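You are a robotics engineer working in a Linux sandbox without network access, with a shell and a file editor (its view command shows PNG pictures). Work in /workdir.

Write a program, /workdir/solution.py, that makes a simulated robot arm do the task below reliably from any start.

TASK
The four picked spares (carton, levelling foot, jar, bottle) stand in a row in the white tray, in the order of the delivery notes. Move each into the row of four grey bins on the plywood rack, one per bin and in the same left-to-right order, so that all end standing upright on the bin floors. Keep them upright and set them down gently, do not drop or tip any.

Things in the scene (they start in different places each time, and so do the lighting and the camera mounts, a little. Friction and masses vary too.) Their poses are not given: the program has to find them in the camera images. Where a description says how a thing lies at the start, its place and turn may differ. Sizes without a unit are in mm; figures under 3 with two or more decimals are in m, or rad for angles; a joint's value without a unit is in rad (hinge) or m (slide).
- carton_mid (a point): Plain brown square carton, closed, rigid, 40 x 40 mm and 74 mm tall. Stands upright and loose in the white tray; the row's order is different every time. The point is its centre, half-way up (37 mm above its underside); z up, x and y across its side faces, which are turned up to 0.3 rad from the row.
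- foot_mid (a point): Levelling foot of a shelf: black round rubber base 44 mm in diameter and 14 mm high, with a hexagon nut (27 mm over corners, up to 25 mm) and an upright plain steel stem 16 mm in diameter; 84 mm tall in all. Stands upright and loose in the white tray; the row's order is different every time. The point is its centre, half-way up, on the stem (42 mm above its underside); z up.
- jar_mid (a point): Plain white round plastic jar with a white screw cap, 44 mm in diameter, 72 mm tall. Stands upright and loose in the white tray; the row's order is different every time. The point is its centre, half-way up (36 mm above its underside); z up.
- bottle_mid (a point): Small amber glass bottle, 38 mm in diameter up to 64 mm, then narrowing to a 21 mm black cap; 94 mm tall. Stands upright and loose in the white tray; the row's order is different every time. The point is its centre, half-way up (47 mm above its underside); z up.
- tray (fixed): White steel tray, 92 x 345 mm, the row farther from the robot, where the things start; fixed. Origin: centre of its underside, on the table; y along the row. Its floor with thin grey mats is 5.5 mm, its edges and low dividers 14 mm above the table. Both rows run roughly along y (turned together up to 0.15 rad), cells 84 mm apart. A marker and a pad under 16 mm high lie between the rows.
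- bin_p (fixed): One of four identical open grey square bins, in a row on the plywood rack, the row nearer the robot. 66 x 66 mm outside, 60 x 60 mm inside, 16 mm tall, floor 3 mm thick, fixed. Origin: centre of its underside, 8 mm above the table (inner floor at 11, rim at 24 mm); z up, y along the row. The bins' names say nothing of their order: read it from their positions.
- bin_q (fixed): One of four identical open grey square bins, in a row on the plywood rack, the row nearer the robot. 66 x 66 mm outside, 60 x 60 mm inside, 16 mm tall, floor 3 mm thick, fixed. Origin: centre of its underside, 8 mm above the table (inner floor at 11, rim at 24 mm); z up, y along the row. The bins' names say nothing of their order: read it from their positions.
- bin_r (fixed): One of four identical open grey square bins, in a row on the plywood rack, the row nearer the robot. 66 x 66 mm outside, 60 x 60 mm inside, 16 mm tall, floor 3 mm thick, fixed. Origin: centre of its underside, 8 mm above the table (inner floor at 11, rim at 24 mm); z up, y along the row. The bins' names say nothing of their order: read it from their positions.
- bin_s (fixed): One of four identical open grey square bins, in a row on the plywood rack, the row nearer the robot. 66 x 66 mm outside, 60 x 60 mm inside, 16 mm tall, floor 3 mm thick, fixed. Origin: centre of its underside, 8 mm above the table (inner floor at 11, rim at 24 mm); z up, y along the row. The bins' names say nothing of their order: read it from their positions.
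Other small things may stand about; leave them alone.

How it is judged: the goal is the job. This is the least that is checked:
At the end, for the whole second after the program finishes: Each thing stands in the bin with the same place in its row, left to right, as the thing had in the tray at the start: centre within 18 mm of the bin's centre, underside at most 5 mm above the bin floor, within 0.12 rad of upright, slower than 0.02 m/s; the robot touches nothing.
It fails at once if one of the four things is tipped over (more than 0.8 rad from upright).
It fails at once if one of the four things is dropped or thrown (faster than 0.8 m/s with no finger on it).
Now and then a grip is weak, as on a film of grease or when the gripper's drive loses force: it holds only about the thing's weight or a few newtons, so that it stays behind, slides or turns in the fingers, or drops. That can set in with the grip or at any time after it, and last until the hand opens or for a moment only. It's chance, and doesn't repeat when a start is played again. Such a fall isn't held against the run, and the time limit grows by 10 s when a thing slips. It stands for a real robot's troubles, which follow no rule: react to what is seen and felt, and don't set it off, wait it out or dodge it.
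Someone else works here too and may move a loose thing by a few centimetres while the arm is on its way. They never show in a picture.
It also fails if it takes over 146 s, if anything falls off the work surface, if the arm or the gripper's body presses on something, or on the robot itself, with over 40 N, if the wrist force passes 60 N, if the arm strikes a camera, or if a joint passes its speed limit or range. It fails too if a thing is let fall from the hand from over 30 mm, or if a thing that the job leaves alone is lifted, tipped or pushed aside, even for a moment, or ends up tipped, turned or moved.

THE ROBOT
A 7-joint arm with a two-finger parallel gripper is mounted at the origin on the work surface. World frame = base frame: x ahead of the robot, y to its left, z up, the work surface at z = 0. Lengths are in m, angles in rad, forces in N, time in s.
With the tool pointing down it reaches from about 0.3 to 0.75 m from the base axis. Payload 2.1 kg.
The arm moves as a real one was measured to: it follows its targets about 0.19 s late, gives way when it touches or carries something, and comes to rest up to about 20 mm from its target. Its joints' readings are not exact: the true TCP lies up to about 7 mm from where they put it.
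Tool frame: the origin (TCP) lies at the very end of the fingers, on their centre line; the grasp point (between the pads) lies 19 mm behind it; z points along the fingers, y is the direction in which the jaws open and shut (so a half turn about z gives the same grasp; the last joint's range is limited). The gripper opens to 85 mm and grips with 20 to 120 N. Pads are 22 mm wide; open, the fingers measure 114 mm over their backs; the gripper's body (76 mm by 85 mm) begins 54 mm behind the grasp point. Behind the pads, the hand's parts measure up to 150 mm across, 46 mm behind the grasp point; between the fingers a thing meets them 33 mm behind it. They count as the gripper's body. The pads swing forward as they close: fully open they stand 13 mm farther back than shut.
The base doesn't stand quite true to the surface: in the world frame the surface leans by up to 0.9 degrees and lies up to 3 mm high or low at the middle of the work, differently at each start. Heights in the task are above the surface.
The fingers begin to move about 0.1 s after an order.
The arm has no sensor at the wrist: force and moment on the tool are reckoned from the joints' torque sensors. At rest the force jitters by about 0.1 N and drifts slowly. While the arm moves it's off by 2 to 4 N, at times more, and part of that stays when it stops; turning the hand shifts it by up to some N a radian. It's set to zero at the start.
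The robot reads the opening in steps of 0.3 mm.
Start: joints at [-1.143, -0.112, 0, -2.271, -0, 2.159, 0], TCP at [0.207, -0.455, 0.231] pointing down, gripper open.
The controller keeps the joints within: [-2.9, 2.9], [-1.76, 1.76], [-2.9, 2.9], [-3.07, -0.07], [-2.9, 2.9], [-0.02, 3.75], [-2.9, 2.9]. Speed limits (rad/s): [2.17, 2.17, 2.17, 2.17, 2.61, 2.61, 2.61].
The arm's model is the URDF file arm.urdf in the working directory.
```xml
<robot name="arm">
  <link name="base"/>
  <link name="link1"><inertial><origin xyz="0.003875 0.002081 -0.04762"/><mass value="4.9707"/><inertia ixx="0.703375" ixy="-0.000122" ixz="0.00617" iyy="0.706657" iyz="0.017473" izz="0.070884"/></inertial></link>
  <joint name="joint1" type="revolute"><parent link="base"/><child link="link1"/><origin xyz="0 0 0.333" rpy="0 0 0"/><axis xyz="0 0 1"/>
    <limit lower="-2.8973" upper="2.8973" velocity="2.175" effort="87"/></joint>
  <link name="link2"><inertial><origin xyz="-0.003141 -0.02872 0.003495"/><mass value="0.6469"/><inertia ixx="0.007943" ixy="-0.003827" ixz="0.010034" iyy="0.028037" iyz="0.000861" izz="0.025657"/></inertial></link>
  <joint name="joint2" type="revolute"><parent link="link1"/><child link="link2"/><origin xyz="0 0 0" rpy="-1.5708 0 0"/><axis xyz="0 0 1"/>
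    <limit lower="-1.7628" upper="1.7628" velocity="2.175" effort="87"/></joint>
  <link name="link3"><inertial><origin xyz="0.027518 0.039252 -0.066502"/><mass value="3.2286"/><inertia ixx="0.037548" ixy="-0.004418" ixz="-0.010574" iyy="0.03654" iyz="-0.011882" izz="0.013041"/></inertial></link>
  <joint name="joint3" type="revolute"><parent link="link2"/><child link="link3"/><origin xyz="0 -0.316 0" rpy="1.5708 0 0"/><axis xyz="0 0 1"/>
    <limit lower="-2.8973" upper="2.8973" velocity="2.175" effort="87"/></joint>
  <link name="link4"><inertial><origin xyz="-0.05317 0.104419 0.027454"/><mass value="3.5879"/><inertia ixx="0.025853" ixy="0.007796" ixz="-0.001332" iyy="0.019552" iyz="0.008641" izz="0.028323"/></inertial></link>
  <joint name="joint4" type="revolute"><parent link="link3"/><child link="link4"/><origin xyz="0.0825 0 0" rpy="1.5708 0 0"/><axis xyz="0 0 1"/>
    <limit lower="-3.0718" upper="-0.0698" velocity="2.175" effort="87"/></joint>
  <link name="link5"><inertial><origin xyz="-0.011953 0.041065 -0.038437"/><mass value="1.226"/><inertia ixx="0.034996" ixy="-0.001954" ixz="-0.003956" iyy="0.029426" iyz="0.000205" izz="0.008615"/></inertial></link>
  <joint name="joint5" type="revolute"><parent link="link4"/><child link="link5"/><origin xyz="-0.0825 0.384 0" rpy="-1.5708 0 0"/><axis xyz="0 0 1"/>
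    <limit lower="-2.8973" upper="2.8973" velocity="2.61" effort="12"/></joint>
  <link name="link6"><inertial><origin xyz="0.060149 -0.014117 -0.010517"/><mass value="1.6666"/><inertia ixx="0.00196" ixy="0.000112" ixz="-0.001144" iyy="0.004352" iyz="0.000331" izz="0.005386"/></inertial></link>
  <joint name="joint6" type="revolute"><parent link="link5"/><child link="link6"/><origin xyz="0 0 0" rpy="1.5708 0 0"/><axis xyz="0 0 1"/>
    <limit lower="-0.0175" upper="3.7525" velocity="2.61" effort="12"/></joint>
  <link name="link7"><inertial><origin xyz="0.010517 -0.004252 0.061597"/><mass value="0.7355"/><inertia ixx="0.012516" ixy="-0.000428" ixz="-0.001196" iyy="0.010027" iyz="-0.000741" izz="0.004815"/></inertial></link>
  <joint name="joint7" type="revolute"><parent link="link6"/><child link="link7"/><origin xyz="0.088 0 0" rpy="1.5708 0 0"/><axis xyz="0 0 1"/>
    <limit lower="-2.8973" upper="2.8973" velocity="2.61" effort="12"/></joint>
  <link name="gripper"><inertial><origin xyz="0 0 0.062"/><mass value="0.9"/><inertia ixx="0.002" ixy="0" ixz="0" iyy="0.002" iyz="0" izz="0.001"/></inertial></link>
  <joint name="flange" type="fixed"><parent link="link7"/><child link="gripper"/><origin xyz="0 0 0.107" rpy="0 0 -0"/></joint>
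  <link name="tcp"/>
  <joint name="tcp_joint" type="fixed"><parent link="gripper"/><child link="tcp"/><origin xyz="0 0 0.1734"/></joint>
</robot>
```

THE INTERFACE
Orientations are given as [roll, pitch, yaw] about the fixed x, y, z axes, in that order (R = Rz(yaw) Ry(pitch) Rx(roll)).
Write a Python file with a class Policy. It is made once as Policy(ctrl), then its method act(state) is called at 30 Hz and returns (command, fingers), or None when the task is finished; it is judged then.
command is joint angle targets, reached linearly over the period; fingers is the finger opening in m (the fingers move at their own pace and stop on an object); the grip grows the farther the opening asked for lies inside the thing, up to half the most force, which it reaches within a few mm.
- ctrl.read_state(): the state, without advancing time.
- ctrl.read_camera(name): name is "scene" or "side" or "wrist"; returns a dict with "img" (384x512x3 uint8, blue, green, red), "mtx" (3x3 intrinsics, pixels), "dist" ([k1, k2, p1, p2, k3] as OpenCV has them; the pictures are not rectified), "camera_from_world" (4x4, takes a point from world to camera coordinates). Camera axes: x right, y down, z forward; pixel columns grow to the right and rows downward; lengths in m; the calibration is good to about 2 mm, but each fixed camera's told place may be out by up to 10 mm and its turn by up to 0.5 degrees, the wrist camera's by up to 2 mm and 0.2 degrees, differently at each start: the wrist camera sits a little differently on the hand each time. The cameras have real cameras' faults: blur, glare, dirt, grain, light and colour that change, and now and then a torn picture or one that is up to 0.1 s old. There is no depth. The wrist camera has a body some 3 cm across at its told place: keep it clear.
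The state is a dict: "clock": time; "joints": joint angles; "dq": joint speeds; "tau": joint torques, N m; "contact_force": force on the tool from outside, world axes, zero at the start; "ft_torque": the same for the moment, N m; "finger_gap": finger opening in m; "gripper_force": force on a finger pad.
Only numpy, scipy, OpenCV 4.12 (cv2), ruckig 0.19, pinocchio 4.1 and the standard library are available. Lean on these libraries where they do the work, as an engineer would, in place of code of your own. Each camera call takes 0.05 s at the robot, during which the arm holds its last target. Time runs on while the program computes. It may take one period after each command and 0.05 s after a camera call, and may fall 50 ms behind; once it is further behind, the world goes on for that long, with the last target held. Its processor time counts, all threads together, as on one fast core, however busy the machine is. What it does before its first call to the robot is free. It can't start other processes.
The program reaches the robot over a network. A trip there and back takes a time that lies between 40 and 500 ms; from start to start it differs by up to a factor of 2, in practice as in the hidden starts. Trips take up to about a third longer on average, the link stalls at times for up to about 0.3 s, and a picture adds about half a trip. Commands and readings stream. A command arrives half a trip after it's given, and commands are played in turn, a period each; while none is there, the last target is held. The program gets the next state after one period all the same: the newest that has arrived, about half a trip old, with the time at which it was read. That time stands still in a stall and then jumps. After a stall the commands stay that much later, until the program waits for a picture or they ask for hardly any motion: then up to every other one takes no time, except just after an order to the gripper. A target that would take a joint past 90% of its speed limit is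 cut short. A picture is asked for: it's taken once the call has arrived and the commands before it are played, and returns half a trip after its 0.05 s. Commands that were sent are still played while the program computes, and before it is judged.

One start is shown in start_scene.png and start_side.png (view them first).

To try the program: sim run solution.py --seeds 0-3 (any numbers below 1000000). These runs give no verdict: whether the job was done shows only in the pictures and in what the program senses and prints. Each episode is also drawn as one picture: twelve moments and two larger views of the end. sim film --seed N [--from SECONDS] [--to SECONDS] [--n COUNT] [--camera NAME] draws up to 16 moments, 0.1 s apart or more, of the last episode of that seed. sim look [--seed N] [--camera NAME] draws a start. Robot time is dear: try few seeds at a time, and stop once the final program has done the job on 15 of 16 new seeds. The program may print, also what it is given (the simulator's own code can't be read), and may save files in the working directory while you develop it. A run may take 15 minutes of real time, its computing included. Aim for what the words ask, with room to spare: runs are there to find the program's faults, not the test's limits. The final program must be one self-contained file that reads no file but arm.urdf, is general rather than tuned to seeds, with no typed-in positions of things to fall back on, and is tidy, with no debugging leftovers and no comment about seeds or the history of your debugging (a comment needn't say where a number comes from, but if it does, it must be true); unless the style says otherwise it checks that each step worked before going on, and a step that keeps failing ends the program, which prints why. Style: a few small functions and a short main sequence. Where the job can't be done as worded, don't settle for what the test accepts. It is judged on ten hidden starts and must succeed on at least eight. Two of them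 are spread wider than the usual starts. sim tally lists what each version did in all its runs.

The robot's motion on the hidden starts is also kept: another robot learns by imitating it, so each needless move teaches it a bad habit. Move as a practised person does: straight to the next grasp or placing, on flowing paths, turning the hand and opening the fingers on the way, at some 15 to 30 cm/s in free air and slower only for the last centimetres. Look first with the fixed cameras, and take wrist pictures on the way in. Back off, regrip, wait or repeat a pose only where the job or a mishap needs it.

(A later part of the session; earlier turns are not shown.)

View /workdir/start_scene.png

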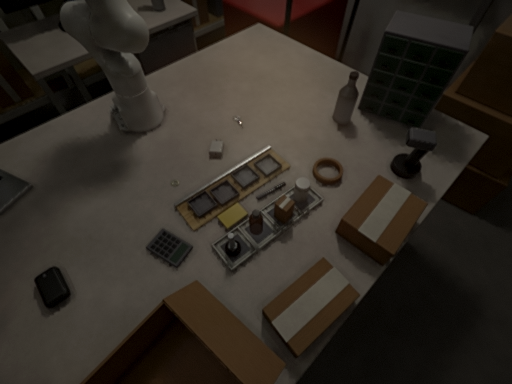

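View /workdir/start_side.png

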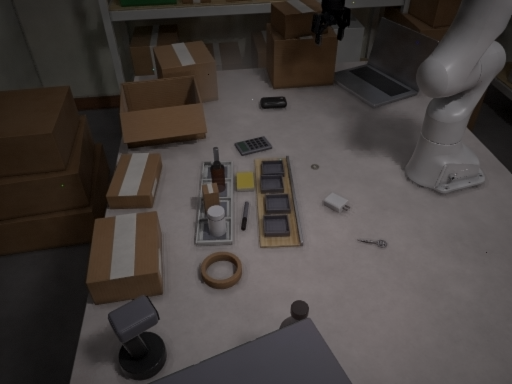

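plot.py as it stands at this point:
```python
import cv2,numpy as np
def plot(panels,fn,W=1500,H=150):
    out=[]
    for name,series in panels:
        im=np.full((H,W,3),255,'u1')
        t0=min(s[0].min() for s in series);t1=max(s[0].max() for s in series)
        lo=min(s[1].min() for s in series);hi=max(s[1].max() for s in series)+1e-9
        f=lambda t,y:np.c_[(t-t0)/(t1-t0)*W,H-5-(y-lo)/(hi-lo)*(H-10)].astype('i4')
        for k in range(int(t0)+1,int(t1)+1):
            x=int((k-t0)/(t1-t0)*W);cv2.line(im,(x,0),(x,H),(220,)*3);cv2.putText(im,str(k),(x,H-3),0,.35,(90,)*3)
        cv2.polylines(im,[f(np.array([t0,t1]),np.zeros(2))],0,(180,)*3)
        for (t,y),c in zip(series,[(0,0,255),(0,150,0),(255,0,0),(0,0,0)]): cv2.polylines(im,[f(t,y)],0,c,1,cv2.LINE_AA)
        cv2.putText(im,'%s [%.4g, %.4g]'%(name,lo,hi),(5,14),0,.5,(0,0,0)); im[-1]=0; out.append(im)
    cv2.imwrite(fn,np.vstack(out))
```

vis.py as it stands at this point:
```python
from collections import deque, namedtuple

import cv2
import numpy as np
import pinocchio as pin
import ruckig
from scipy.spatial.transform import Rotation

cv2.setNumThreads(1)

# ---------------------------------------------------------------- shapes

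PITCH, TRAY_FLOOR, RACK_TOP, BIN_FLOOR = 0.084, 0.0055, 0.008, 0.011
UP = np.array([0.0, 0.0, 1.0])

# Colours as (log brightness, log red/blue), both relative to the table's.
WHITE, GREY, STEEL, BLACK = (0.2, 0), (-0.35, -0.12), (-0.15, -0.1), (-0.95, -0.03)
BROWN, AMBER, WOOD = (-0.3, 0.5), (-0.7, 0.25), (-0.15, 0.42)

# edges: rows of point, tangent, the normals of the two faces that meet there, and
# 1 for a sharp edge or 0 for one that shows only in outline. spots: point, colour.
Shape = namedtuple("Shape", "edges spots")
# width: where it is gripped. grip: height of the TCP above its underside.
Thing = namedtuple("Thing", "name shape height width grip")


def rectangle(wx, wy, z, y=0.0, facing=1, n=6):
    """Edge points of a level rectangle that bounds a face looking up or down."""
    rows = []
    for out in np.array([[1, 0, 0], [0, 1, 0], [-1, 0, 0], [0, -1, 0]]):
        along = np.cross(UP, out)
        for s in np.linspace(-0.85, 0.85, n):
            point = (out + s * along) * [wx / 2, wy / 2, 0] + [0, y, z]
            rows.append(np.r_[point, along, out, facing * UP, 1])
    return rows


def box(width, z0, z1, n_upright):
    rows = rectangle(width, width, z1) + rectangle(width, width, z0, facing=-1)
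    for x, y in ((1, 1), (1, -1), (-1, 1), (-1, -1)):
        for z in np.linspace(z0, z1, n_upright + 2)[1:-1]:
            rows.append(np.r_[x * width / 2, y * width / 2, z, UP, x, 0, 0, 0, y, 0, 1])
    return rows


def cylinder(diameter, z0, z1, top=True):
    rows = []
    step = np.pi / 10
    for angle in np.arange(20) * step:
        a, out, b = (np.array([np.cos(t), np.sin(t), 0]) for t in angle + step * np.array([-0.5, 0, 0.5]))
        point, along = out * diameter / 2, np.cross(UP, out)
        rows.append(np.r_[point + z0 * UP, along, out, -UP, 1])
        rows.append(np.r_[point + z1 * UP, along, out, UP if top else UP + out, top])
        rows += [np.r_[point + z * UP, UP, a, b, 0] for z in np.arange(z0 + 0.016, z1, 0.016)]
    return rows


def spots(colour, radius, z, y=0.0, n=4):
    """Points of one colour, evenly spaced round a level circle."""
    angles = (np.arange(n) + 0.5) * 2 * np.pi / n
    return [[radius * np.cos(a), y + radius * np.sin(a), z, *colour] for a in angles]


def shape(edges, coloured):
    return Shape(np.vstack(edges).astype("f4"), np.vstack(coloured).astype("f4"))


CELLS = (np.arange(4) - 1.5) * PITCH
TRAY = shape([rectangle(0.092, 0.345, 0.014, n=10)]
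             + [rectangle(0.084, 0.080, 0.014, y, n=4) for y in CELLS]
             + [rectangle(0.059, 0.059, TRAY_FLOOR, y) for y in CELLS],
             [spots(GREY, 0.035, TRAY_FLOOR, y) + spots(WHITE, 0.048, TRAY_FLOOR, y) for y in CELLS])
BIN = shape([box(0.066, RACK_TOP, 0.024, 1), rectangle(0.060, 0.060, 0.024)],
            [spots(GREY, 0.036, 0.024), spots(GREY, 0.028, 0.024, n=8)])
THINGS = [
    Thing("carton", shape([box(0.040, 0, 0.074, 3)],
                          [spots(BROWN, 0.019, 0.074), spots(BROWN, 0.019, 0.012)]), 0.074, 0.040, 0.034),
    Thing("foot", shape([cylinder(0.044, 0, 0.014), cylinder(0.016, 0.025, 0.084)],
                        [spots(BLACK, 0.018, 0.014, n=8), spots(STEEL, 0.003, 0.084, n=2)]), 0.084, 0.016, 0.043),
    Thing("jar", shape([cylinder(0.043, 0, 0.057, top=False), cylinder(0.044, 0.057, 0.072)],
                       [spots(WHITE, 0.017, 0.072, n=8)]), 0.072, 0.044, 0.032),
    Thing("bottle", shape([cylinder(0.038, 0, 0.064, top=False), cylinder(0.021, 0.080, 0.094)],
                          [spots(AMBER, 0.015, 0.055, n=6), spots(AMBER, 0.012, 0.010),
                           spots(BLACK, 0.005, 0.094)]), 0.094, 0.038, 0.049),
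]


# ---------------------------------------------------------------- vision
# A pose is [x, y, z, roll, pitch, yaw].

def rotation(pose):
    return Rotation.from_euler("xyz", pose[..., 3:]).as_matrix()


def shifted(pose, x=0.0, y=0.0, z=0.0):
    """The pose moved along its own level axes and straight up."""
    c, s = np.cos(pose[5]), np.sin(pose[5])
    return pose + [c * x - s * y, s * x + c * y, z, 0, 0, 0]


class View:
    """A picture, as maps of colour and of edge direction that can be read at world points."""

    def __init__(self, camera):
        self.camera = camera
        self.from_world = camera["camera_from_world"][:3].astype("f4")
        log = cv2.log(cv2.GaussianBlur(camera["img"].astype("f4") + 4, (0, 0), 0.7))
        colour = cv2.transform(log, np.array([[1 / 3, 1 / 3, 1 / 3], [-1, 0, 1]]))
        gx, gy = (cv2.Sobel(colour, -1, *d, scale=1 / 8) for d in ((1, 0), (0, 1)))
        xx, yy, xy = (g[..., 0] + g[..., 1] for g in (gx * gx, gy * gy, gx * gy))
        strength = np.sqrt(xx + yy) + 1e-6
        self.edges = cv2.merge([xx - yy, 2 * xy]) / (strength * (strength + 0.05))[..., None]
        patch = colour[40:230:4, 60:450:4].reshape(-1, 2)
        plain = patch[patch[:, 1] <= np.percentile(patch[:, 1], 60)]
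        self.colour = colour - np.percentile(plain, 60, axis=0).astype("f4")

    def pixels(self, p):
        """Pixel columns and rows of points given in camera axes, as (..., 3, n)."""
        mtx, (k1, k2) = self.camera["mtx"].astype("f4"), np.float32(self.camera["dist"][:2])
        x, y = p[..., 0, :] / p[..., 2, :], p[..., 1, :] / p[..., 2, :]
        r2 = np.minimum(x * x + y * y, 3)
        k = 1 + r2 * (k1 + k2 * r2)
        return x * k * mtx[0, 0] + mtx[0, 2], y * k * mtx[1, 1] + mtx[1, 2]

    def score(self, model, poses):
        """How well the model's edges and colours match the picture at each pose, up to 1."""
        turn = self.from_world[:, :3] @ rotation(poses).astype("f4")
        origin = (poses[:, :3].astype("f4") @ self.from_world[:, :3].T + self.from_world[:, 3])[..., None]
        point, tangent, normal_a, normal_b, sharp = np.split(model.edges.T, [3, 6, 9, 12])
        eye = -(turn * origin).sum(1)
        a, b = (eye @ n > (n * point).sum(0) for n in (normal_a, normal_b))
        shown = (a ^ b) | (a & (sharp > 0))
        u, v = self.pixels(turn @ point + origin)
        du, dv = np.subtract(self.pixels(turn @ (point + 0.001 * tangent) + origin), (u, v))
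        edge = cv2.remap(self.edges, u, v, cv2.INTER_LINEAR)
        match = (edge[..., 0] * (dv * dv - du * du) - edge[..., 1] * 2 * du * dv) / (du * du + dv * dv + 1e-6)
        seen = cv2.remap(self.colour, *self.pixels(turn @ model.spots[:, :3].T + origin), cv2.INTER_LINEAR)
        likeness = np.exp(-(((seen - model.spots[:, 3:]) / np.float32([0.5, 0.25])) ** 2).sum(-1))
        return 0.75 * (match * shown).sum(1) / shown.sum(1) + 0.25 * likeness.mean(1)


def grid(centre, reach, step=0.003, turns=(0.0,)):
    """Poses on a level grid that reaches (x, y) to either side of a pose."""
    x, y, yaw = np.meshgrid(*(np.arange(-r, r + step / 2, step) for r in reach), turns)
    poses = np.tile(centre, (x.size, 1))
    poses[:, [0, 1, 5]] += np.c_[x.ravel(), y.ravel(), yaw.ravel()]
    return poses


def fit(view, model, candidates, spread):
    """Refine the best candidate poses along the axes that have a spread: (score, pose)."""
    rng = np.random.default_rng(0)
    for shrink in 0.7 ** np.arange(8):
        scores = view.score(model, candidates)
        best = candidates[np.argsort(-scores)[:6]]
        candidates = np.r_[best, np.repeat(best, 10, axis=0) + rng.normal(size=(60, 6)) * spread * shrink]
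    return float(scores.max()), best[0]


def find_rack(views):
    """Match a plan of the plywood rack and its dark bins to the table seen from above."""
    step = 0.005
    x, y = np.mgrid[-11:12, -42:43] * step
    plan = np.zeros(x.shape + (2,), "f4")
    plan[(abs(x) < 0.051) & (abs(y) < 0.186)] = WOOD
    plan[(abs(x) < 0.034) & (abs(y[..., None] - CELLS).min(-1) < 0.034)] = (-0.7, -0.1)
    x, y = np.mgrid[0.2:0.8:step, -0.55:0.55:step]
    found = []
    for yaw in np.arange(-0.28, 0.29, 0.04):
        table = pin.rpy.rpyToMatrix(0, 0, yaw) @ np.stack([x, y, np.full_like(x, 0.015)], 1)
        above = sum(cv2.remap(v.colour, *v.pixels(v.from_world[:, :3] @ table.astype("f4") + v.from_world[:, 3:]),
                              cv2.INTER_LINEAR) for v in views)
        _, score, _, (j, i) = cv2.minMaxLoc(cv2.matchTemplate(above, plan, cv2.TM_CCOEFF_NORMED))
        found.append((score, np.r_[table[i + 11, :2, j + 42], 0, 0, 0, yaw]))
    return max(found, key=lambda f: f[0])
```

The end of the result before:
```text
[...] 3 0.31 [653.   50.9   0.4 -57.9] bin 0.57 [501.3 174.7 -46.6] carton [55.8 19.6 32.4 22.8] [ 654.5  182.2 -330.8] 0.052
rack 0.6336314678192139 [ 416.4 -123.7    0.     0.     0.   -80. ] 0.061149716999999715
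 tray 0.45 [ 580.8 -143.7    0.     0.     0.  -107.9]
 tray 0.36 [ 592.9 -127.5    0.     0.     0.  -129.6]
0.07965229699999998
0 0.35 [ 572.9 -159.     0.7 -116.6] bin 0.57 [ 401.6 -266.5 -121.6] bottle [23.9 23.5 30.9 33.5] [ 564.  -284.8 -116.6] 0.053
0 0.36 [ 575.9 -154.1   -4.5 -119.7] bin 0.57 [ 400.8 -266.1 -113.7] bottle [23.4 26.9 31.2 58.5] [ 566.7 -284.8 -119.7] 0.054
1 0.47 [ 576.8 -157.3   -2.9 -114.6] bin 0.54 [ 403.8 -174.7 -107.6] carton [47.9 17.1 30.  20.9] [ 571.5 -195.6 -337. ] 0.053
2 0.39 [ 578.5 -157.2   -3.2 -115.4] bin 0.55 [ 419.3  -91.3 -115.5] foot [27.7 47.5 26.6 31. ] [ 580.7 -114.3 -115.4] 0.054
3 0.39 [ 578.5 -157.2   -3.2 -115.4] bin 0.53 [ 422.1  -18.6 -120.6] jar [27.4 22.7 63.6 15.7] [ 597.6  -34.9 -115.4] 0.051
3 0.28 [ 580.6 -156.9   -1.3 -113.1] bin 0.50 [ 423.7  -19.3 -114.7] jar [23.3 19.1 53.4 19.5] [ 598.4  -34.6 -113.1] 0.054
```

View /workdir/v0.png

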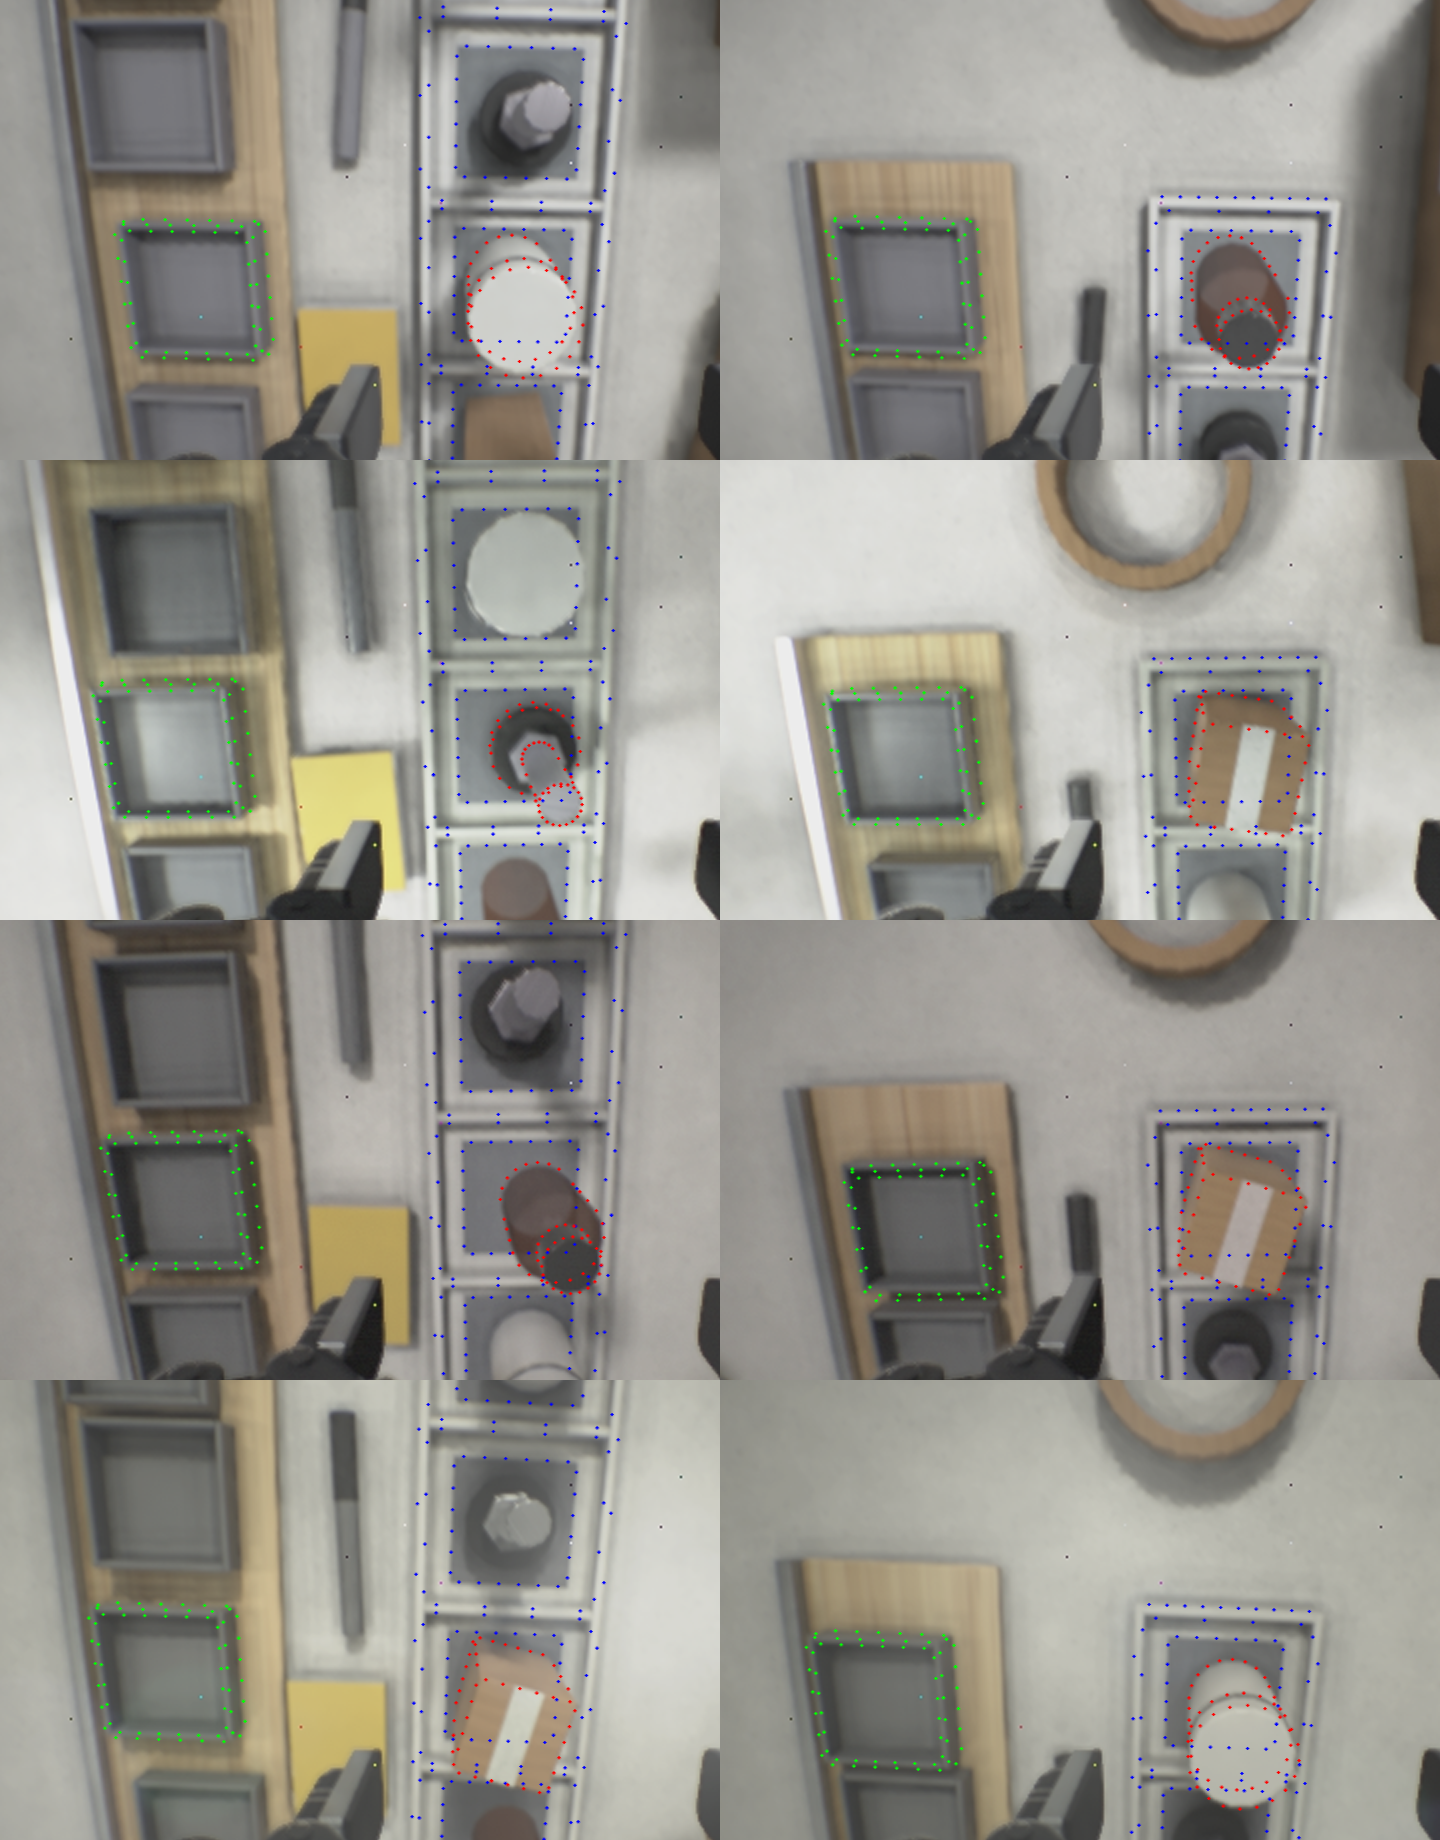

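```bash
cd /workdir; python3 - <<'E'
s=open('vis.py').read()
s=s.replace('''        log = cv2.log(cv2.GaussianBlur(camera["img"].astype("f4") + 4, (0, 0), 0.7))
''','''        image = cv2.GaussianBlur(camera["img"].astype("f4"), (0, 0), 0.7)
        haze = max(0.0, float(np.percentile(image[::4, ::4], 8) - 0.25 * np.percentile(image[::4, ::4], 75)))
        log = cv2.log(np.maximum(image - haze, 0) + 4)
''')
s=s.replace('''        self.edges = cv2.merge([xx - yy, 2 * xy]) / (strength * (strength + 0.05))[..., None]
''','''        usual = 0.01 + 1.5 * cv2.blur(strength, (61, 61))
        self.edges = cv2.merge([xx - yy, 2 * xy]) / (strength * (strength + usual))[..., None]
''')
s=s.replace("from scipy.spatial","from scipy.optimize import linear_sum_assignment\nfrom scipy.spatial")
open('vis.py','w').write(s)
t=open('tv.py').read()
t=t.replace("    row=[]\n","""    row=[]
    for v,(s,tr) in zip(V,T): print(100*np.array([[fit(v,th.shape,grid(shifted(tr,0,CELLS[k],TRAY_FLOOR),(.018,.018)),[.002,.002,0,0,0,.1*(th.name=='carton')])[0] for th in THINGS] for k in range(4)]))
""")
open('tv.py','w').write(t)
E
python3 tv.py
cat > arm.py <<'E'


# ---------------------------------------------------------------- motion

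DT = 1 / 30
FAST, NEAR, CREEP = 0.28, 0.15, 0.025
OPEN = 0.085

# The arm behaves as springs and dampers at the joints and at the flange, with dry friction.
JOINT_SPRING = np.diag([40, 30, 50, 25, 35, 25, 10.0])
JOINT_DAMPER = np.diag([4.9, 6.8, 5.0, 5.4, 3.0, 2.25, 1.1])
FLANGE_SPRING = np.diag([377.0] * 3 + [16.0] * 3)
FLANGE_DAMPER = np.diag([34.0] * 3 + [1.8] * 3)
ROTOR_INERTIA = np.array([0.13, 0.2, 0.15, 0.1, 0.07, 0.07, 0.03])
FRICTION = np.array([0.7, 1.05, 0.6, 0.9, 0.7, 0.76, 0.45])
TORQUE_BIAS = np.array([0.06, 0.6, 0, -0.98, 0, -0.24, 0.06])
HAND_LOAD = 3.6


def profile(move, speed):
    """Steps, one per period, of a straight jerk-limited move from rest to rest."""
    length = max(np.linalg.norm(move[:3]), 0.2 * np.linalg.norm(move[3:]), 1e-5)
    leg, trajectory = ruckig.InputParameter(1), ruckig.Trajectory(1)
    leg.target_position, leg.max_velocity, leg.max_acceleration, leg.max_jerk = [length], [speed], [0.9], [6.0]
    ruckig.Ruckig(1).calculate(leg, trajectory)
    covered = [trajectory.at_time(t)[0][0] for t in np.arange(0, trajectory.duration + DT, DT)]
    return np.outer(np.diff(covered) / length, move)


def blended_path(start, legs):
    """Poses along legs of (target, speed, blend): the next leg starts `blend` short of the target."""
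    steps, first, corner = np.zeros((0, 6)), 0, start
    for target, speed, blend in legs:
        leg = profile(target - corner, speed)
        steps = np.pad(steps, ((0, max(0, first + len(leg) - len(steps))), (0, 0)))
        steps[first:first + len(leg)] += leg
        first += np.sum(np.cumsum(np.linalg.norm(leg[::-1, :3], axis=1)) >= blend)
        corner = target
    return start + np.cumsum(steps, axis=0)


class Arm:
    """Steers the TCP through poses; roll = pitch = 0 is down, with the jaws along the pose's x.

    The methods that take time are generators that yield one command per period.
    """

    TOOL = pin.rpy.rpyToMatrix(np.pi, 0, -np.pi / 2)

    def __init__(self):
        self.model = pin.buildModelFromUrdf("arm.urdf")
        self.data = self.model.createData()
        self.tcp, self.flange = self.model.getFrameId("tcp"), self.model.getFrameId("gripper")
        self.state = self.pose = self.goal = self.q = None
        self.dq, self.drag, self.trim = np.zeros(7), np.zeros(7), np.zeros(3)
        self.trail, self.forces = deque(maxlen=24), deque(maxlen=3)
        self.fingers = OPEN

    def placement(self, q):
        pin.framesForwardKinematics(self.model, self.data, q)
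        return self.data.oMf[self.tcp].copy()

    def jacobian(self, q, frame):
        return pin.computeFrameJacobian(self.model, self.data, q, frame, pin.LOCAL_WORLD_ALIGNED)

    def sense(self, state):
        self.fresh = self.state is None or state["clock"] > self.state["clock"]
        self.state, self.gap = state, state["finger_gap"]
        at = self.placement(state["joints"])
        self.pose = np.r_[at.translation, pin.rpy.matrixToRpy(at.rotation @ self.TOOL.T)]
        self.forces.append(state["contact_force"])
        self.force = np.mean(self.forces, axis=0)
        if self.goal is None:
            self.goal, self.q = self.pose, np.array(state["joints"])
            self.trail.append(self.goal[:3])

    def solve(self, position, turn, q):
        """Inverse kinematics near q, leaving joint 3 where it is."""
        for _ in range(2):
            at, jac = self.placement(q), self.jacobian(q, self.tcp) * [1, 1, 0, 1, 1, 1, 1]
            error = np.r_[position - at.translation, pin.log3(turn @ at.rotation.T)]
            q = q + jac.T @ np.linalg.solve(jac @ jac.T + 1e-4 * np.eye(6), error)
        return np.clip(q, self.model.lowerPositionLimit + 0.08, self.model.upperPositionLimit - 0.08)

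    def off_path(self):
        """From the TCP to the nearest point of the recent path: an error free of the link's delay."""
        trail = np.array(self.trail) - self.pose[:3]
        start, step = trail[:-1], np.diff(trail, axis=0)
        along = np.clip(-(start * step).sum(1) / ((step * step).sum(1) + 1e-12), 0, 1)
        return min(start + along[:, None] * step, key=np.linalg.norm)

    def command(self, goal, touching=False):
        """Joint targets that lead the goal by what it takes to overcome damping, inertia and friction."""
        self.goal = goal
        self.trail.append(goal[:3])
        if self.fresh and not touching:
            self.trim = np.clip(self.trim + 1.5 * DT * self.off_path(), -0.012, 0.012)
        q = self.solve(goal[:3] + self.trim, rotation(goal) @ self.TOOL, self.q)
        dq = np.clip((q - self.q) / DT, -1.6, 1.6)
        q, ddq = self.q + dq * DT, np.clip((dq - self.dq) / DT, -6, 6)
        self.q, self.dq = q, dq
        self.drag = np.clip(self.drag + np.clip(dq * DT / 0.0005, -0.7, 0.7), -1, 1)
        jac = self.jacobian(q, self.flange)
        torque = (pin.rnea(self.model, self.data, q, dq, ddq).copy()
                  - pin.computeGeneralizedGravity(self.model, self.data, q) + ROTOR_INERTIA * ddq
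                  + (JOINT_DAMPER + jac.T @ FLANGE_DAMPER @ jac) @ dq
                  + FRICTION * self.drag + TORQUE_BIAS + HAND_LOAD * jac[2])
        return q + np.linalg.solve(JOINT_SPRING + jac.T @ FLANGE_SPRING @ jac, torque), self.fingers

    def glide(self, *legs, until=lambda: False, touching=False):
        """Follow the legs; if `until` comes true on the way, brake and return True."""
        step = np.zeros(6)
        for goal in blended_path(self.goal, legs):
            if until():
                for share in np.linspace(1, 0, 2 + int(np.linalg.norm(step[:3]) / 0.0015))[1:-1]:
                    yield self.command(self.goal + share * step, touching)
                return True
            step = goal - self.goal
            yield self.command(goal, touching)
        return False

    def hold(self, seconds, until=lambda: False, touching=False):
        for _ in range(round(seconds / DT)):
            if until():
                return True
            yield self.command(self.goal, touching)
        return False
E
cat > job.py <<'E'


# ---------------------------------------------------------------- the job

LOOK_HEIGHT, CARRY_HEIGHT = 0.135, 0.048


def fit_standing(view, thing, near, reach):
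    turns = (-0.5, -0.25, 0, 0.25, 0.5) if thing.name == "carton" else (0,)
    return fit(view, thing.shape, grid(near, reach, turns=turns), [0.002, 0.002, 0, 0, 0, 0.2 * max(turns)])


class Policy:
    def __init__(self, ctrl):
        self.ctrl, self.arm = ctrl, Arm()
        self.job = self.main()

    def act(self, state):
        self.arm.sense(state)
        return next(self.job, None)

    def look(self, name="wrist"):
        return View(self.ctrl.read_camera(name))

    def main(self):
        arm = self.arm
        views = [self.look("scene"), self.look("side")]
        _, rack = find_rack(views)
        trays = [fit(v, TRAY, grid(shifted(rack, .165), (.04, .04), .004, (-.05, 0, .05)), [.002, .002, 0, 0, 0, .02])[1] for v in views]
        tray = np.mean(trays, axis=0)
        left = list(THINGS)
        legs = []
        for k in range(4):
            yield from arm.glide(*legs, (shifted(tray, -0.015, CELLS[k] - 0.015, LOOK_HEIGHT), FAST, 0))
            yield from arm.hold(0.1)
            v = self.look()
            s, tray = fit(v, TRAY, grid(tray, (.024, .024)), [.002, .002, .003, 0, 0, .015])
            rack[[2, 5]] = tray[[2, 5]]
            sb, b = fit(v, BIN, grid(shifted(rack, 0, CELLS[k]), (.033, .033)), [.002, .002, 0, 0, 0, .02])
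            F = [fit_standing(v, t, shifted(tray, 0, CELLS[k], TRAY_FLOOR), (.042, .042)) for t in left]
            i = np.argmax([f[0] for f in F]); thing = left.pop(i); p = F[i][1]
            print(k, thing.name, np.round([s, sb] + [f[0] for f in F], 2), 'tray', tray * 1e3, 'off', (p - shifted(tray, 0, CELLS[k], TRAY_FLOOR)) * 1e3, 'was', (fit_standing(views[0], thing, shifted(trays[0], 0, CELLS[k], TRAY_FLOOR), (.015, .015))[1] - shifted(trays[0], 0, CELLS[k], TRAY_FLOOR))[:2] * 1e3)
            yield from arm.glide((shifted(p, z=thing.height + .008), FAST, 0.02), (shifted(p, z=thing.grip), NEAR, 0))
            arm.fingers = thing.width + .02
            yield from arm.hold(0.1)
            v = self.look()
            s2, p2 = fit_standing(v, thing, p, (.024, .024))
            print('  low', round(s2, 2), (p2 - p) * 1e3)
            arm.fingers = 0
            yield from arm.hold(1.5, lambda: arm.state['gripper_force'] > 15)
            hold = arm.pose - p2
            print('  hold', hold * 1e3, arm.gap)
            b = b + [0, 0, hold[2], 0, 0, 0]
            yield from arm.glide((shifted(arm.goal, z=CARRY_HEIGHT - TRAY_FLOOR), FAST, .025), (shifted(b, z=CARRY_HEIGHT), FAST, .012),
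                                 (shifted(b, z=BIN_FLOOR + .006), NEAR, .002), (shifted(b, z=BIN_FLOOR - .010), CREEP, 0))
            yield from arm.hold(.3, touching=True)
            print('  down', (arm.pose - shifted(b, z=BIN_FLOOR)) * 1e3, arm.gap, arm.force)
            arm.fingers = OPEN
            yield from arm.glide((np.r_[arm.goal[:2], arm.pose[2], arm.goal[3:]], NEAR, 0), touching=True)
            v = self.look()
            b[2] += BIN_FLOOR - hold[2]
            s2, p2 = fit_standing(v, thing, b, (.024, .024))
            s3, p3 = fit(v, BIN, grid(shifted(b, z=-BIN_FLOOR), (.012, .012)), [.002, .002, 0, 0, 0, .02])
            print('  placed', round(s2, 2), round(s3, 2), (p2 - b)[:2] * 1e3, (p2 - p3) * 1e3)
            legs = [(shifted(b, z=thing.height + .025), FAST, .03)]
        yield from arm.glide(*legs)
E
cat > devwrap.py <<'E'


import pickle as _pk, time as _t, builtins as _b
np.set_printoptions(precision=1, suppress=True, linewidth=170)
_P = Policy
_txt = []
def print(*a):
    _txt.append(' '.join(map(str, a))); _b.print(*a)
class _C:
    def __init__(s, c): s.c = c; s.pics = []; s.n = 0
    def read_state(s): return s.c.read_state()
    def read_camera(s, n):
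        r = s.c.read_camera(n); s.pics.append((n, s.n, r)); return r
class Policy(_P):
    def __init__(s, ctrl):
        s._c = _C(ctrl); s._log = []; super().__init__(s._c); s._id = _t.time_ns() // 1000 % 10**11; print('log', s._id)
    def _dump(s): _pk.dump(dict(log=s._log, pics=s._c.pics, txt=_txt), open('data/run_%d.pkl' % s._id, 'wb'))
    def act(s, st):
        try: r = super().act(st)
        except BaseException: s._dump(); raise
        if r is None: s._dump(); return r
        r = _tamper(s, st, r)
        s._c.n += 1
        s._log.append((st, r[0].copy(), r[1], s.arm.goal.copy(), s.arm.pose.copy(), s.arm.off_path(), s.arm.trim.copy()))
        return r
def _tamper(s, st, r): return r
E
cat > pl.py <<'E'
import pickle,sys,numpy as np
from plot import plot
d=pickle.load(open('data/run_%s.pkl'%sys.argv[1],'rb'));L=d['log']
if len(sys.argv)>2: L=[l for l in L if float(sys.argv[2])<=l[0]['clock']<=float(sys.argv[3])]
S=lambda k:np.array([l[0][k] for l in L]);C=lambda i:np.array([l[i] for l in L]);t=S('clock')
M=lambda A:[(t,a) for a in A.T]
P=C(4);v=np.r_[0,np.linalg.norm(np.diff(P[:,:3],axis=0),axis=1)/np.maximum(np.diff(t),.02)]
plot([('z',[(t,C(3)[:,2]),(t,P[:,2])]),('speed',[(t,v)]),('off',M(C(5)*1e3)),('trim',M(C(6)*1e3)),('tilt',M(P[:,3:5])),('F',M(S('contact_force'))),('gap',[(t,C(2)),(t,S('finger_gap'))]),('gf',[(t,S('gripper_force'))])],'v.png')
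E
cat vis.py arm.py job.py devwrap.py > dev.py; sim run dev.py --seeds 6-8
```

```text
rack 0.6115266680717468 [538.4  51.6   0.    0.    0.   40. ] 0.07367190200000007
 tray 0.37 [702.4  57.6   0.    0.    0.   24.6]
 tray 0.38 [702.3  55.8   0.    0.    0.   25.7]
0.09206041499999995
[[43.3 28.8 27.7 23.5]
 [14.9 23.6 43.7 17.9]
 [15.6 36.2 22.8 16.6]
 [19.5 22.9 27.5 36.4]]
[[35.5 14.2 24.7 12.6]
 [23.7 16.3 42.3 16.9]
 [17.7 27.5 26.  13. ]
 [28.2 19.4 19.9 34.1]]
0 0.34 [699.3  46.8  -1.1  29.6] bin 0.53 [536.6 -89.5  27.1] carton [45.5 20.5 31.2 21.7] [702.1 -72.8 176.5] 0.060
0 0.35 [700.2  48.5  -0.5  31. ] bin 0.52 [537.8 -90.4  23.9] carton [51.3 22.4 32.2 21.1] [702.8 -71.2 161.6] 0.061
1 0.44 [701.7  49.5   2.   29.6] bin 0.52 [546.6  -0.8  31.8] jar [20.4 21.8 51.2 15.3] [701.8  12.5  29.6] 0.058
2 0.43 [703.8  50.5   1.4  34.2] bin 0.56 [534.2  89.1  24.2] foot [25.8 42.6 31.2 23.7] [703.6  90.3  34.2] 0.054
3 0.43 [703.8  50.5   1.4  34.2] bin 0.54 [535.1 171.2  23.6] bottle [26.  36.  36.  47.6] [694.3 183.3  34.2] 0.058
3 0.32 [705.7  51.6   3.4  35.1] bin 0.55 [536.7 172.9  19.7] bottle [24.7 28.2 33.2 46.6] [695.2 185.   35.1] 0.054
rack 0.5920378565788269 [ 508.6   -0.9    0.     0.     0.  -120. ] 0.067777113
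 tray 0.22 [ 666.2  -25.9    0.     0.     0.  -126.3]
 tray 0.22 [ 675.8  -21.     0.     0.     0.  -124.2]
0.08518197300000008
[[18.6 26.8 19.8 34.5]
 [16.8 32.2 27.9 26.4]
 [14.8 29.1 30.4 18.3]
 [34.8 23.1 24.  16.5]]
[[13.5 13.8 20.4 19. ]
 [11.5 20.3 13.5 13.7]
 [19.1 18.8 32.3 19.7]
 [26.8 16.4 18.9 21.4]]
0 0.36 [ 669.6  -39.3   -1.6 -112.4] bin 0.55 [ 488.5 -136.7 -130.4] bottle [27.4 29.9 29.5 56.3] [ 657.8 -156.5 -112.4] 0.082
0 0.40 [ 671.3  -38.1    0.2 -112.7] bin 0.55 [ 490.1 -135.4 -120.9] bottle [22.8 24.4 36.9 50.9] [ 658.7 -155.3 -112.7] 0.071
1 0.47 [ 673.5  -37.5   -0.9 -115.7] bin 0.51 [ 500.2  -55.3 -113.1] foot [22.2 45.7 35.  24.3] [ 677.7  -79.6 -115.7] 0.053
2 0.35 [ 675.9  -36.7   -2.2 -117.5] bin 0.51 [ 521.8   21.4 -118. ] jar [21.7 20.5 50.9 16.3] [ 676.8    0.8 -117.5] 0.053
3 0.35 [ 675.9  -36.7   -2.2 -117.5] bin 0.51 [ 526.4  109.4 -123.7] carton [52.7 21.8 29.7 19.6] [ 691.    96.6 -312.5] 0.052
3 0.26 [ 677.   -36.2   -0.  -120.3] bin 0.52 [ 528.4  109.3 -125.4] carton [45.1 20.8 26.8 21.5] [ 692.6   95.9 -272.4] 0.052
rack 0.6123155355453491 [ 481.6   67.8    0.     0.     0.  -120. ] 0.06398969899999996
 tray 0.3 [647.9  52.5   0.    0.    0.  -50.3]
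 tray 0.33 [649.3  62.2   0.    0.    0.  -56.2]
0.08201749199999986
[[16.  33.  44.5 20.8]
 [18.  27.5 19.2 29.1]
 [14.9 27.4 29.4 21.9]
 [35.1 19.9 31.7 17.9]]
[[15.5 21.6 33.5 14.1]
 [26.7 22.1 19.2 41.4]
 [17.  19.3 15.6 22. ]
 [51.1 18.7 28.9 22. ]]
0 0.37 [647.3  47.1  -3.8 -63.8] bin 0.48 [467.  -60.9 -63.1] jar [24.5 19.2 59.3 16.4] [647.1 -78.1 -63.8] 0.055
0 0.39 [648.   48.9  -3.6 -60. ] bin 0.46 [469.8 -59.7 -58.4] jar [21.9 17.7 52.6 15.9] [645.8 -75.3 -60. ] 0.055
1 0.44 [649.7  49.1  -3.4 -59.4] bin 0.46 [477.9  17.3 -63.6] bottle [23.3 27.6 29.  52.4] [656.    6.5 -59.4] 0.053
2 0.39 [651.5  50.2  -1.3 -56.5] bin 0.43 [494.6 101.3 -36.2] foot [25.8 41.4 28.3 25.9] [650.3  98.  -56.5] 0.053
3 0.39 [651.5  50.2  -1.3 -56.5] bin 0.46 [498.2 178.4 -58.9] carton [64.4 25.3 32.8 21.3] [ 653.6  182.5 -351.6] 0.054
3 0.27 [653.1  50.7   0.5 -55.8] bin 0.49 [501.5 174.7 -47.1] carton [49.5 17.2 29.5 20.3] [ 654.6  182.4 -320.9] 0.053
rack 0.6338697671890259 [ 416.4 -123.7    0.     0.     0.   -80. ] 0.06344166599999967
 tray 0.32 [ 580.7 -143.6    0.     0.     0.  -109.7]
 tray 0.31 [ 592.8 -128.2    0.     0.     0.  -129. ]
0.08070248699999993
[[19.3 23.8 20.4 34. ]
 [33.7 19.2 22.1 16.3]
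 [14.7 28.6 27.5 18.1]
 [16.9 24.4 44.7 19.1]]
[[29.3 14.4 19.8 25.3]
 [36.6 16.8 20.1 26.4]
 [20.4 15.2 18.  17.2]
 [25.9 20.2 47.9 18.2]]
0 0.36 [ 573.2 -159.8   -1.2 -125.5] bin 0.51 [ 401.  -266.5 -120.2] bottle [23.5 25.  31.6 36.6] [ 564.6 -285.7 -125.5] 0.053
0 0.34 [ 575.5 -153.9   -5.1 -116.6] bin 0.47 [ 400.7 -266.2 -112.4] bottle [20.9 26.5 29.7 54.4] [ 566.8 -285.  -116.6] 0.054
1 0.43 [ 576.6 -157.7   -2.9 -113.9] bin 0.46 [ 403.8 -174.7 -106. ] carton [48.5 17.3 29.  19. ] [ 571.4 -195.6 -340.9] 0.055
2 0.35 [ 578.9 -157.3   -4.4 -112.2] bin 0.47 [ 418.6  -91.5 -115.5] foot [23.9 39.5 22.6 26.7] [ 581.5 -114.5 -112.2] 0.052
3 0.35 [ 578.9 -157.3   -4.4 -112.2] bin 0.50 [ 421.1  -18.7 -119.1] jar [26.7 23.2 61.6 15.1] [ 597.8  -34.9 -112.2] 0.055
3 0.26 [ 580.6 -156.8   -1.3 -113.5] bin 0.46 [ 423.8  -19.2 -113.7] jar [22.3 19.2 51.9 17.2] [ 598.5  -34.7 -113.5] 0.052
seed 6: ran (32.01 s, 0.08 s of it while the program computed)
  peaks (forces smoothed over 0.04 s; joint_speed as a share of its limit): {'wrist_N': 8.43, 'joint_speed': 0.58}
  printed:
    log 88737361096
    0 foot [0.4 0.5 0.2 0.4 0.3 0.2] tray [673.1 -50.9   1.8   0.    0.  -31.5] off [3.2 7.9 0.  0.  0.  0. ] was [1.1 7.3]
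      low 0.39 [-0.2  4.5  0.   0.   0.   0. ]
      hold [ 0.1 -4.3 41.8 -0.1  1.2  0.7] 0.01419
      down [ 1.8 -1.   0.1 -0.4 -0.7 -0.5] 0.01419 [-0.9 -0.7  6.1]
      placed 0.4 0.35 [3.2 2.7] [ 1.7 -2.7 11.   0.   0.   4.4]
    1 bottle [0.4 0.5 0.2 0.3 0.5] tray [674.9 -50.   -0.8   0.    0.  -30.6] off [ 9.8 -4.7  0.   0.   0.   0. ] was [10.5 -6.6]
      low 0.49 [1.  1.3 0.  0.  0.  0. ]
      hold [-0.9 -1.7 47.7 -0.4  0.9 -1.1] 0.035604
      down [ 3.2 -0.7  1.1 -0.8 -4.3 -1.1] 0.035604 [-1.4 -0.1  9.3]
      placed 0.43 0.33 [ 4.4 -0.4] [ -1.6  -6.8  11.    0.    0.  -31.9]
    2 carton [0.4 0.5 0.5 0.3] tray [676.4 -48.8   3.8   0.    0.  -30.5] off [ -6.9   6.6   0.    0.    0.  -27.1] was [-8.2  7. ]
      low 0.4 [  0.2   3.6   0.    0.    0.  -24. ]
      hold [ 0.6 -4.5 33.9 -0.7 -1.4 23.1] 0.039216
      down [ 0.7 -0.4 -9.5 -0.6  2.6 -0.7] 0.0 [-0.6  0.2  0.7]
      placed 0.15 0.33 [-11.7  17.9] [-12.3  11.6  11.    0.    0.  -49.2]
    3 jar [0.2 0.5 0.5] tray [677.9 -48.4   3.3   0.    0.  -32.7] off [7.9 4.3 0.  0.  0.  0. ] was [ 3.8 14. ]
      low 0.27 [-0.4  2.9  0.   0.   0.   0. ]
      hold [ 1.2 -2.3 31.9 -1.2  0.5  0.9] 0.042311999999999995
      down [ 2.4  0.6  0.7 -0.7  0.5  0.6] 0.042311999999999995 [-1.5 -2.   6.6]
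      placed 0.29 0.37 [2.3 4.1] [  2.3  -2.5  11.    0.    0.  -16.4]
seed 7: ran (31.25 s, 0.05 s of it while the program computed)
  peaks (forces smoothed over 0.04 s; joint_speed as a share of its limit): {'wrist_N': 11.18, 'joint_speed': 0.53}
  printed:
    log 88737353181
    0 carton [0.4 0.5 0.5 0.2 0.3 0.2] tray [645.3  40.7   0.2   0.    0.  -70.6] off [-0.3  7.6  0.   0.   0.   5.2] was [0.3 6. ]
      low 0.52 [-0.3  3.1  0.   0.   0.   6.5]
      hold [ 1.2 -3.2 33.7 -1.3  0.  -5.3] 0.039473999999999995
      down [ 1.2 -0.5 -1.5 -0.9  2.1 -0.2] 0.039216 [-3.3 -1.4 11.4]
      placed 0.49 0.31 [0.4 2.4] [ -0.5  -4.1  11.    0.    0.  -55. ]
    1 foot [0.5 0.6 0.5 0.3 0.3] tray [647.1  40.9   1.9   0.    0.  -72.9] off [-6.8 -0.6  0.   0.   0.   0. ] was [-3.1 -4.2]
      low 0.47 [-0.1  2.9  0.   0.   0.   0. ]
      hold [ 0.  -3.3 41.5 -1.8  2.1 -0.4] 0.01419
      down [ 2.8  0.5 -1.6 -1.  -0.5  1. ] 0.01419 [-2.1 -2.7  3.8]
      placed 0.39 0.42 [2.2 3.9] [  1.9  -2.3  11.    0.    0.  -13.2]
    2 jar [0.5 0.6 0.6 0.1] tray [649.2  41.4   3.    0.    0.  -72.8] off [3.7 2.2 0.  0.  0.  0. ] was [2.7 7.9]
      low 0.36 [-0.5  4.6  0.   0.   0.   0. ]
      hold [ 0.8 -4.  31.5 -2.2  1.5  1.4] 0.042311999999999995
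      down [ 2.4  0.4 -2.1 -1.2 -0.6  0.9] 0.042311999999999995 [-2.8 -1.6  8.7]
      placed 0.37 0.39 [2.2 3.3] [  2.5  -3.6  11.    0.    0.  -26.5]
    3 bottle [0.4 0.6 0.5] tray [651.1  41.2   2.7   0.    0.  -76.1] off [-3.8 -2.2  0.   0.   0.   0. ] was [-1.  -1.6]
      low 0.51 [-0.7  2.4  0.   0.   0.   0. ]
      hold [ 0.7 -1.8 47.9 -3.   2.1  1.4] 0.035604
      down [ 2.3  0.8 -1.6 -1.8 -0.2  0.3] 0.035604 [-1.1 -2.6  6.9]
      placed 0.44 0.39 [1.3 2.8] [ 2.6 -3.  11.   0.   0.  -0. ]
seed 8: ran (31.82 s, 0.06 s of it while the program computed)
  peaks (forces smoothed over 0.04 s; joint_speed as a share of its limit): {'wrist_N': 21.88, 'joint_speed': 0.51}
  printed:
    log 88737365943
    0 foot [0.4 0.5 0.2 0.5 0.3 0.2] tray [609.6   6.7  -7.4   0.    0.   94.6] off [-2.1 -1.7  0.   0.   0.   0. ] was [-4.6  0.9]
      low 0.45 [1.1 0.7 0.  0.  0.  0. ]
      hold [ 0.3 -0.8 44.2 -0.9 -2.1  0.6] 0.01419
      down [  2.8  -1.5  12.8  -4.6 -11.2  -1.7] 0.01419 [-5.8  4.4 20.6]
      placed 0.32 0.37 [-1.7  0.4] [-14.3  -6.2  11.    0.    0.  -21.1]
    1 jar [0.5 0.5 0.2 0.5 0.2] tray [611.    7.1  -3.    0.    0.   95.4] off [-2.9  0.9  0.   0.   0.   0. ] was [-4.1  0.1]
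      low 0.42 [1.8 0.8 0.  0.  0.  0. ]
      hold [-0.6 -0.9 32.  -0.6 -1.5 -0.4] 0.042311999999999995
      down [ 2.5 -0.6  0.3 -0.5 -1.6 -0.5] 0.042311999999999995 [-2.4  2.4  9.2]
      placed 0.4 0.34 [1.1 0.8] [ -2.1  -5.7  11.    0.    0.  -47.8]
    2 bottle [0.4 0.5 0.2 0.5] tray [612.    8.3   1.6   0.    0.   94.3] off [ 3.7 -2.5  0.   0.   0.   0. ] was [ 3.9 -5.6]
      low 0.41 [ 2.2 -1.1  0.   0.   0.   0. ]
      hold [-1.5  0.4 47.8 -0.4  0.9 -1. ] 0.035345999999999995
      down [ 3.8  0.2  0.5 -0.3 -5.3 -1. ] 0.035345999999999995 [-3.3  1.5  8.5]
      placed 0.41 0.35 [2.1 2.7] [ 3.3 -2.5 11.   0.   0.  12.1]
    3 carton [0.3 0.5 0.5] tray [613.7   8.2   0.1   0.    0.   90.5] off [ -2.4  -1.9   0.    0.    0.  -26.1] was [-2.  -3.8]
      low 0.47 [ -0.7   2.9   0.    0.    0.  -15.1]
      hold [ 1.7 -2.3 33.5 -0.5  0.3 15.7] 0.039216
      down [ 0.7  0.5  0.4 -0.5  1.8  0.9] 0.039216 [-5.3  1.1  9.6]
      placed 0.47 0.3 [-0.2  2.4] [ 1.9 -3.3 11.   0.   0.  -5.1]
seed 6 drawn, picture: /workdir/pics/film_9_6.png
seed 7 drawn, picture: /workdir/pics/film_9_7.png
seed 8 drawn, picture: /workdir/pics/film_9_8.png
3 run
```

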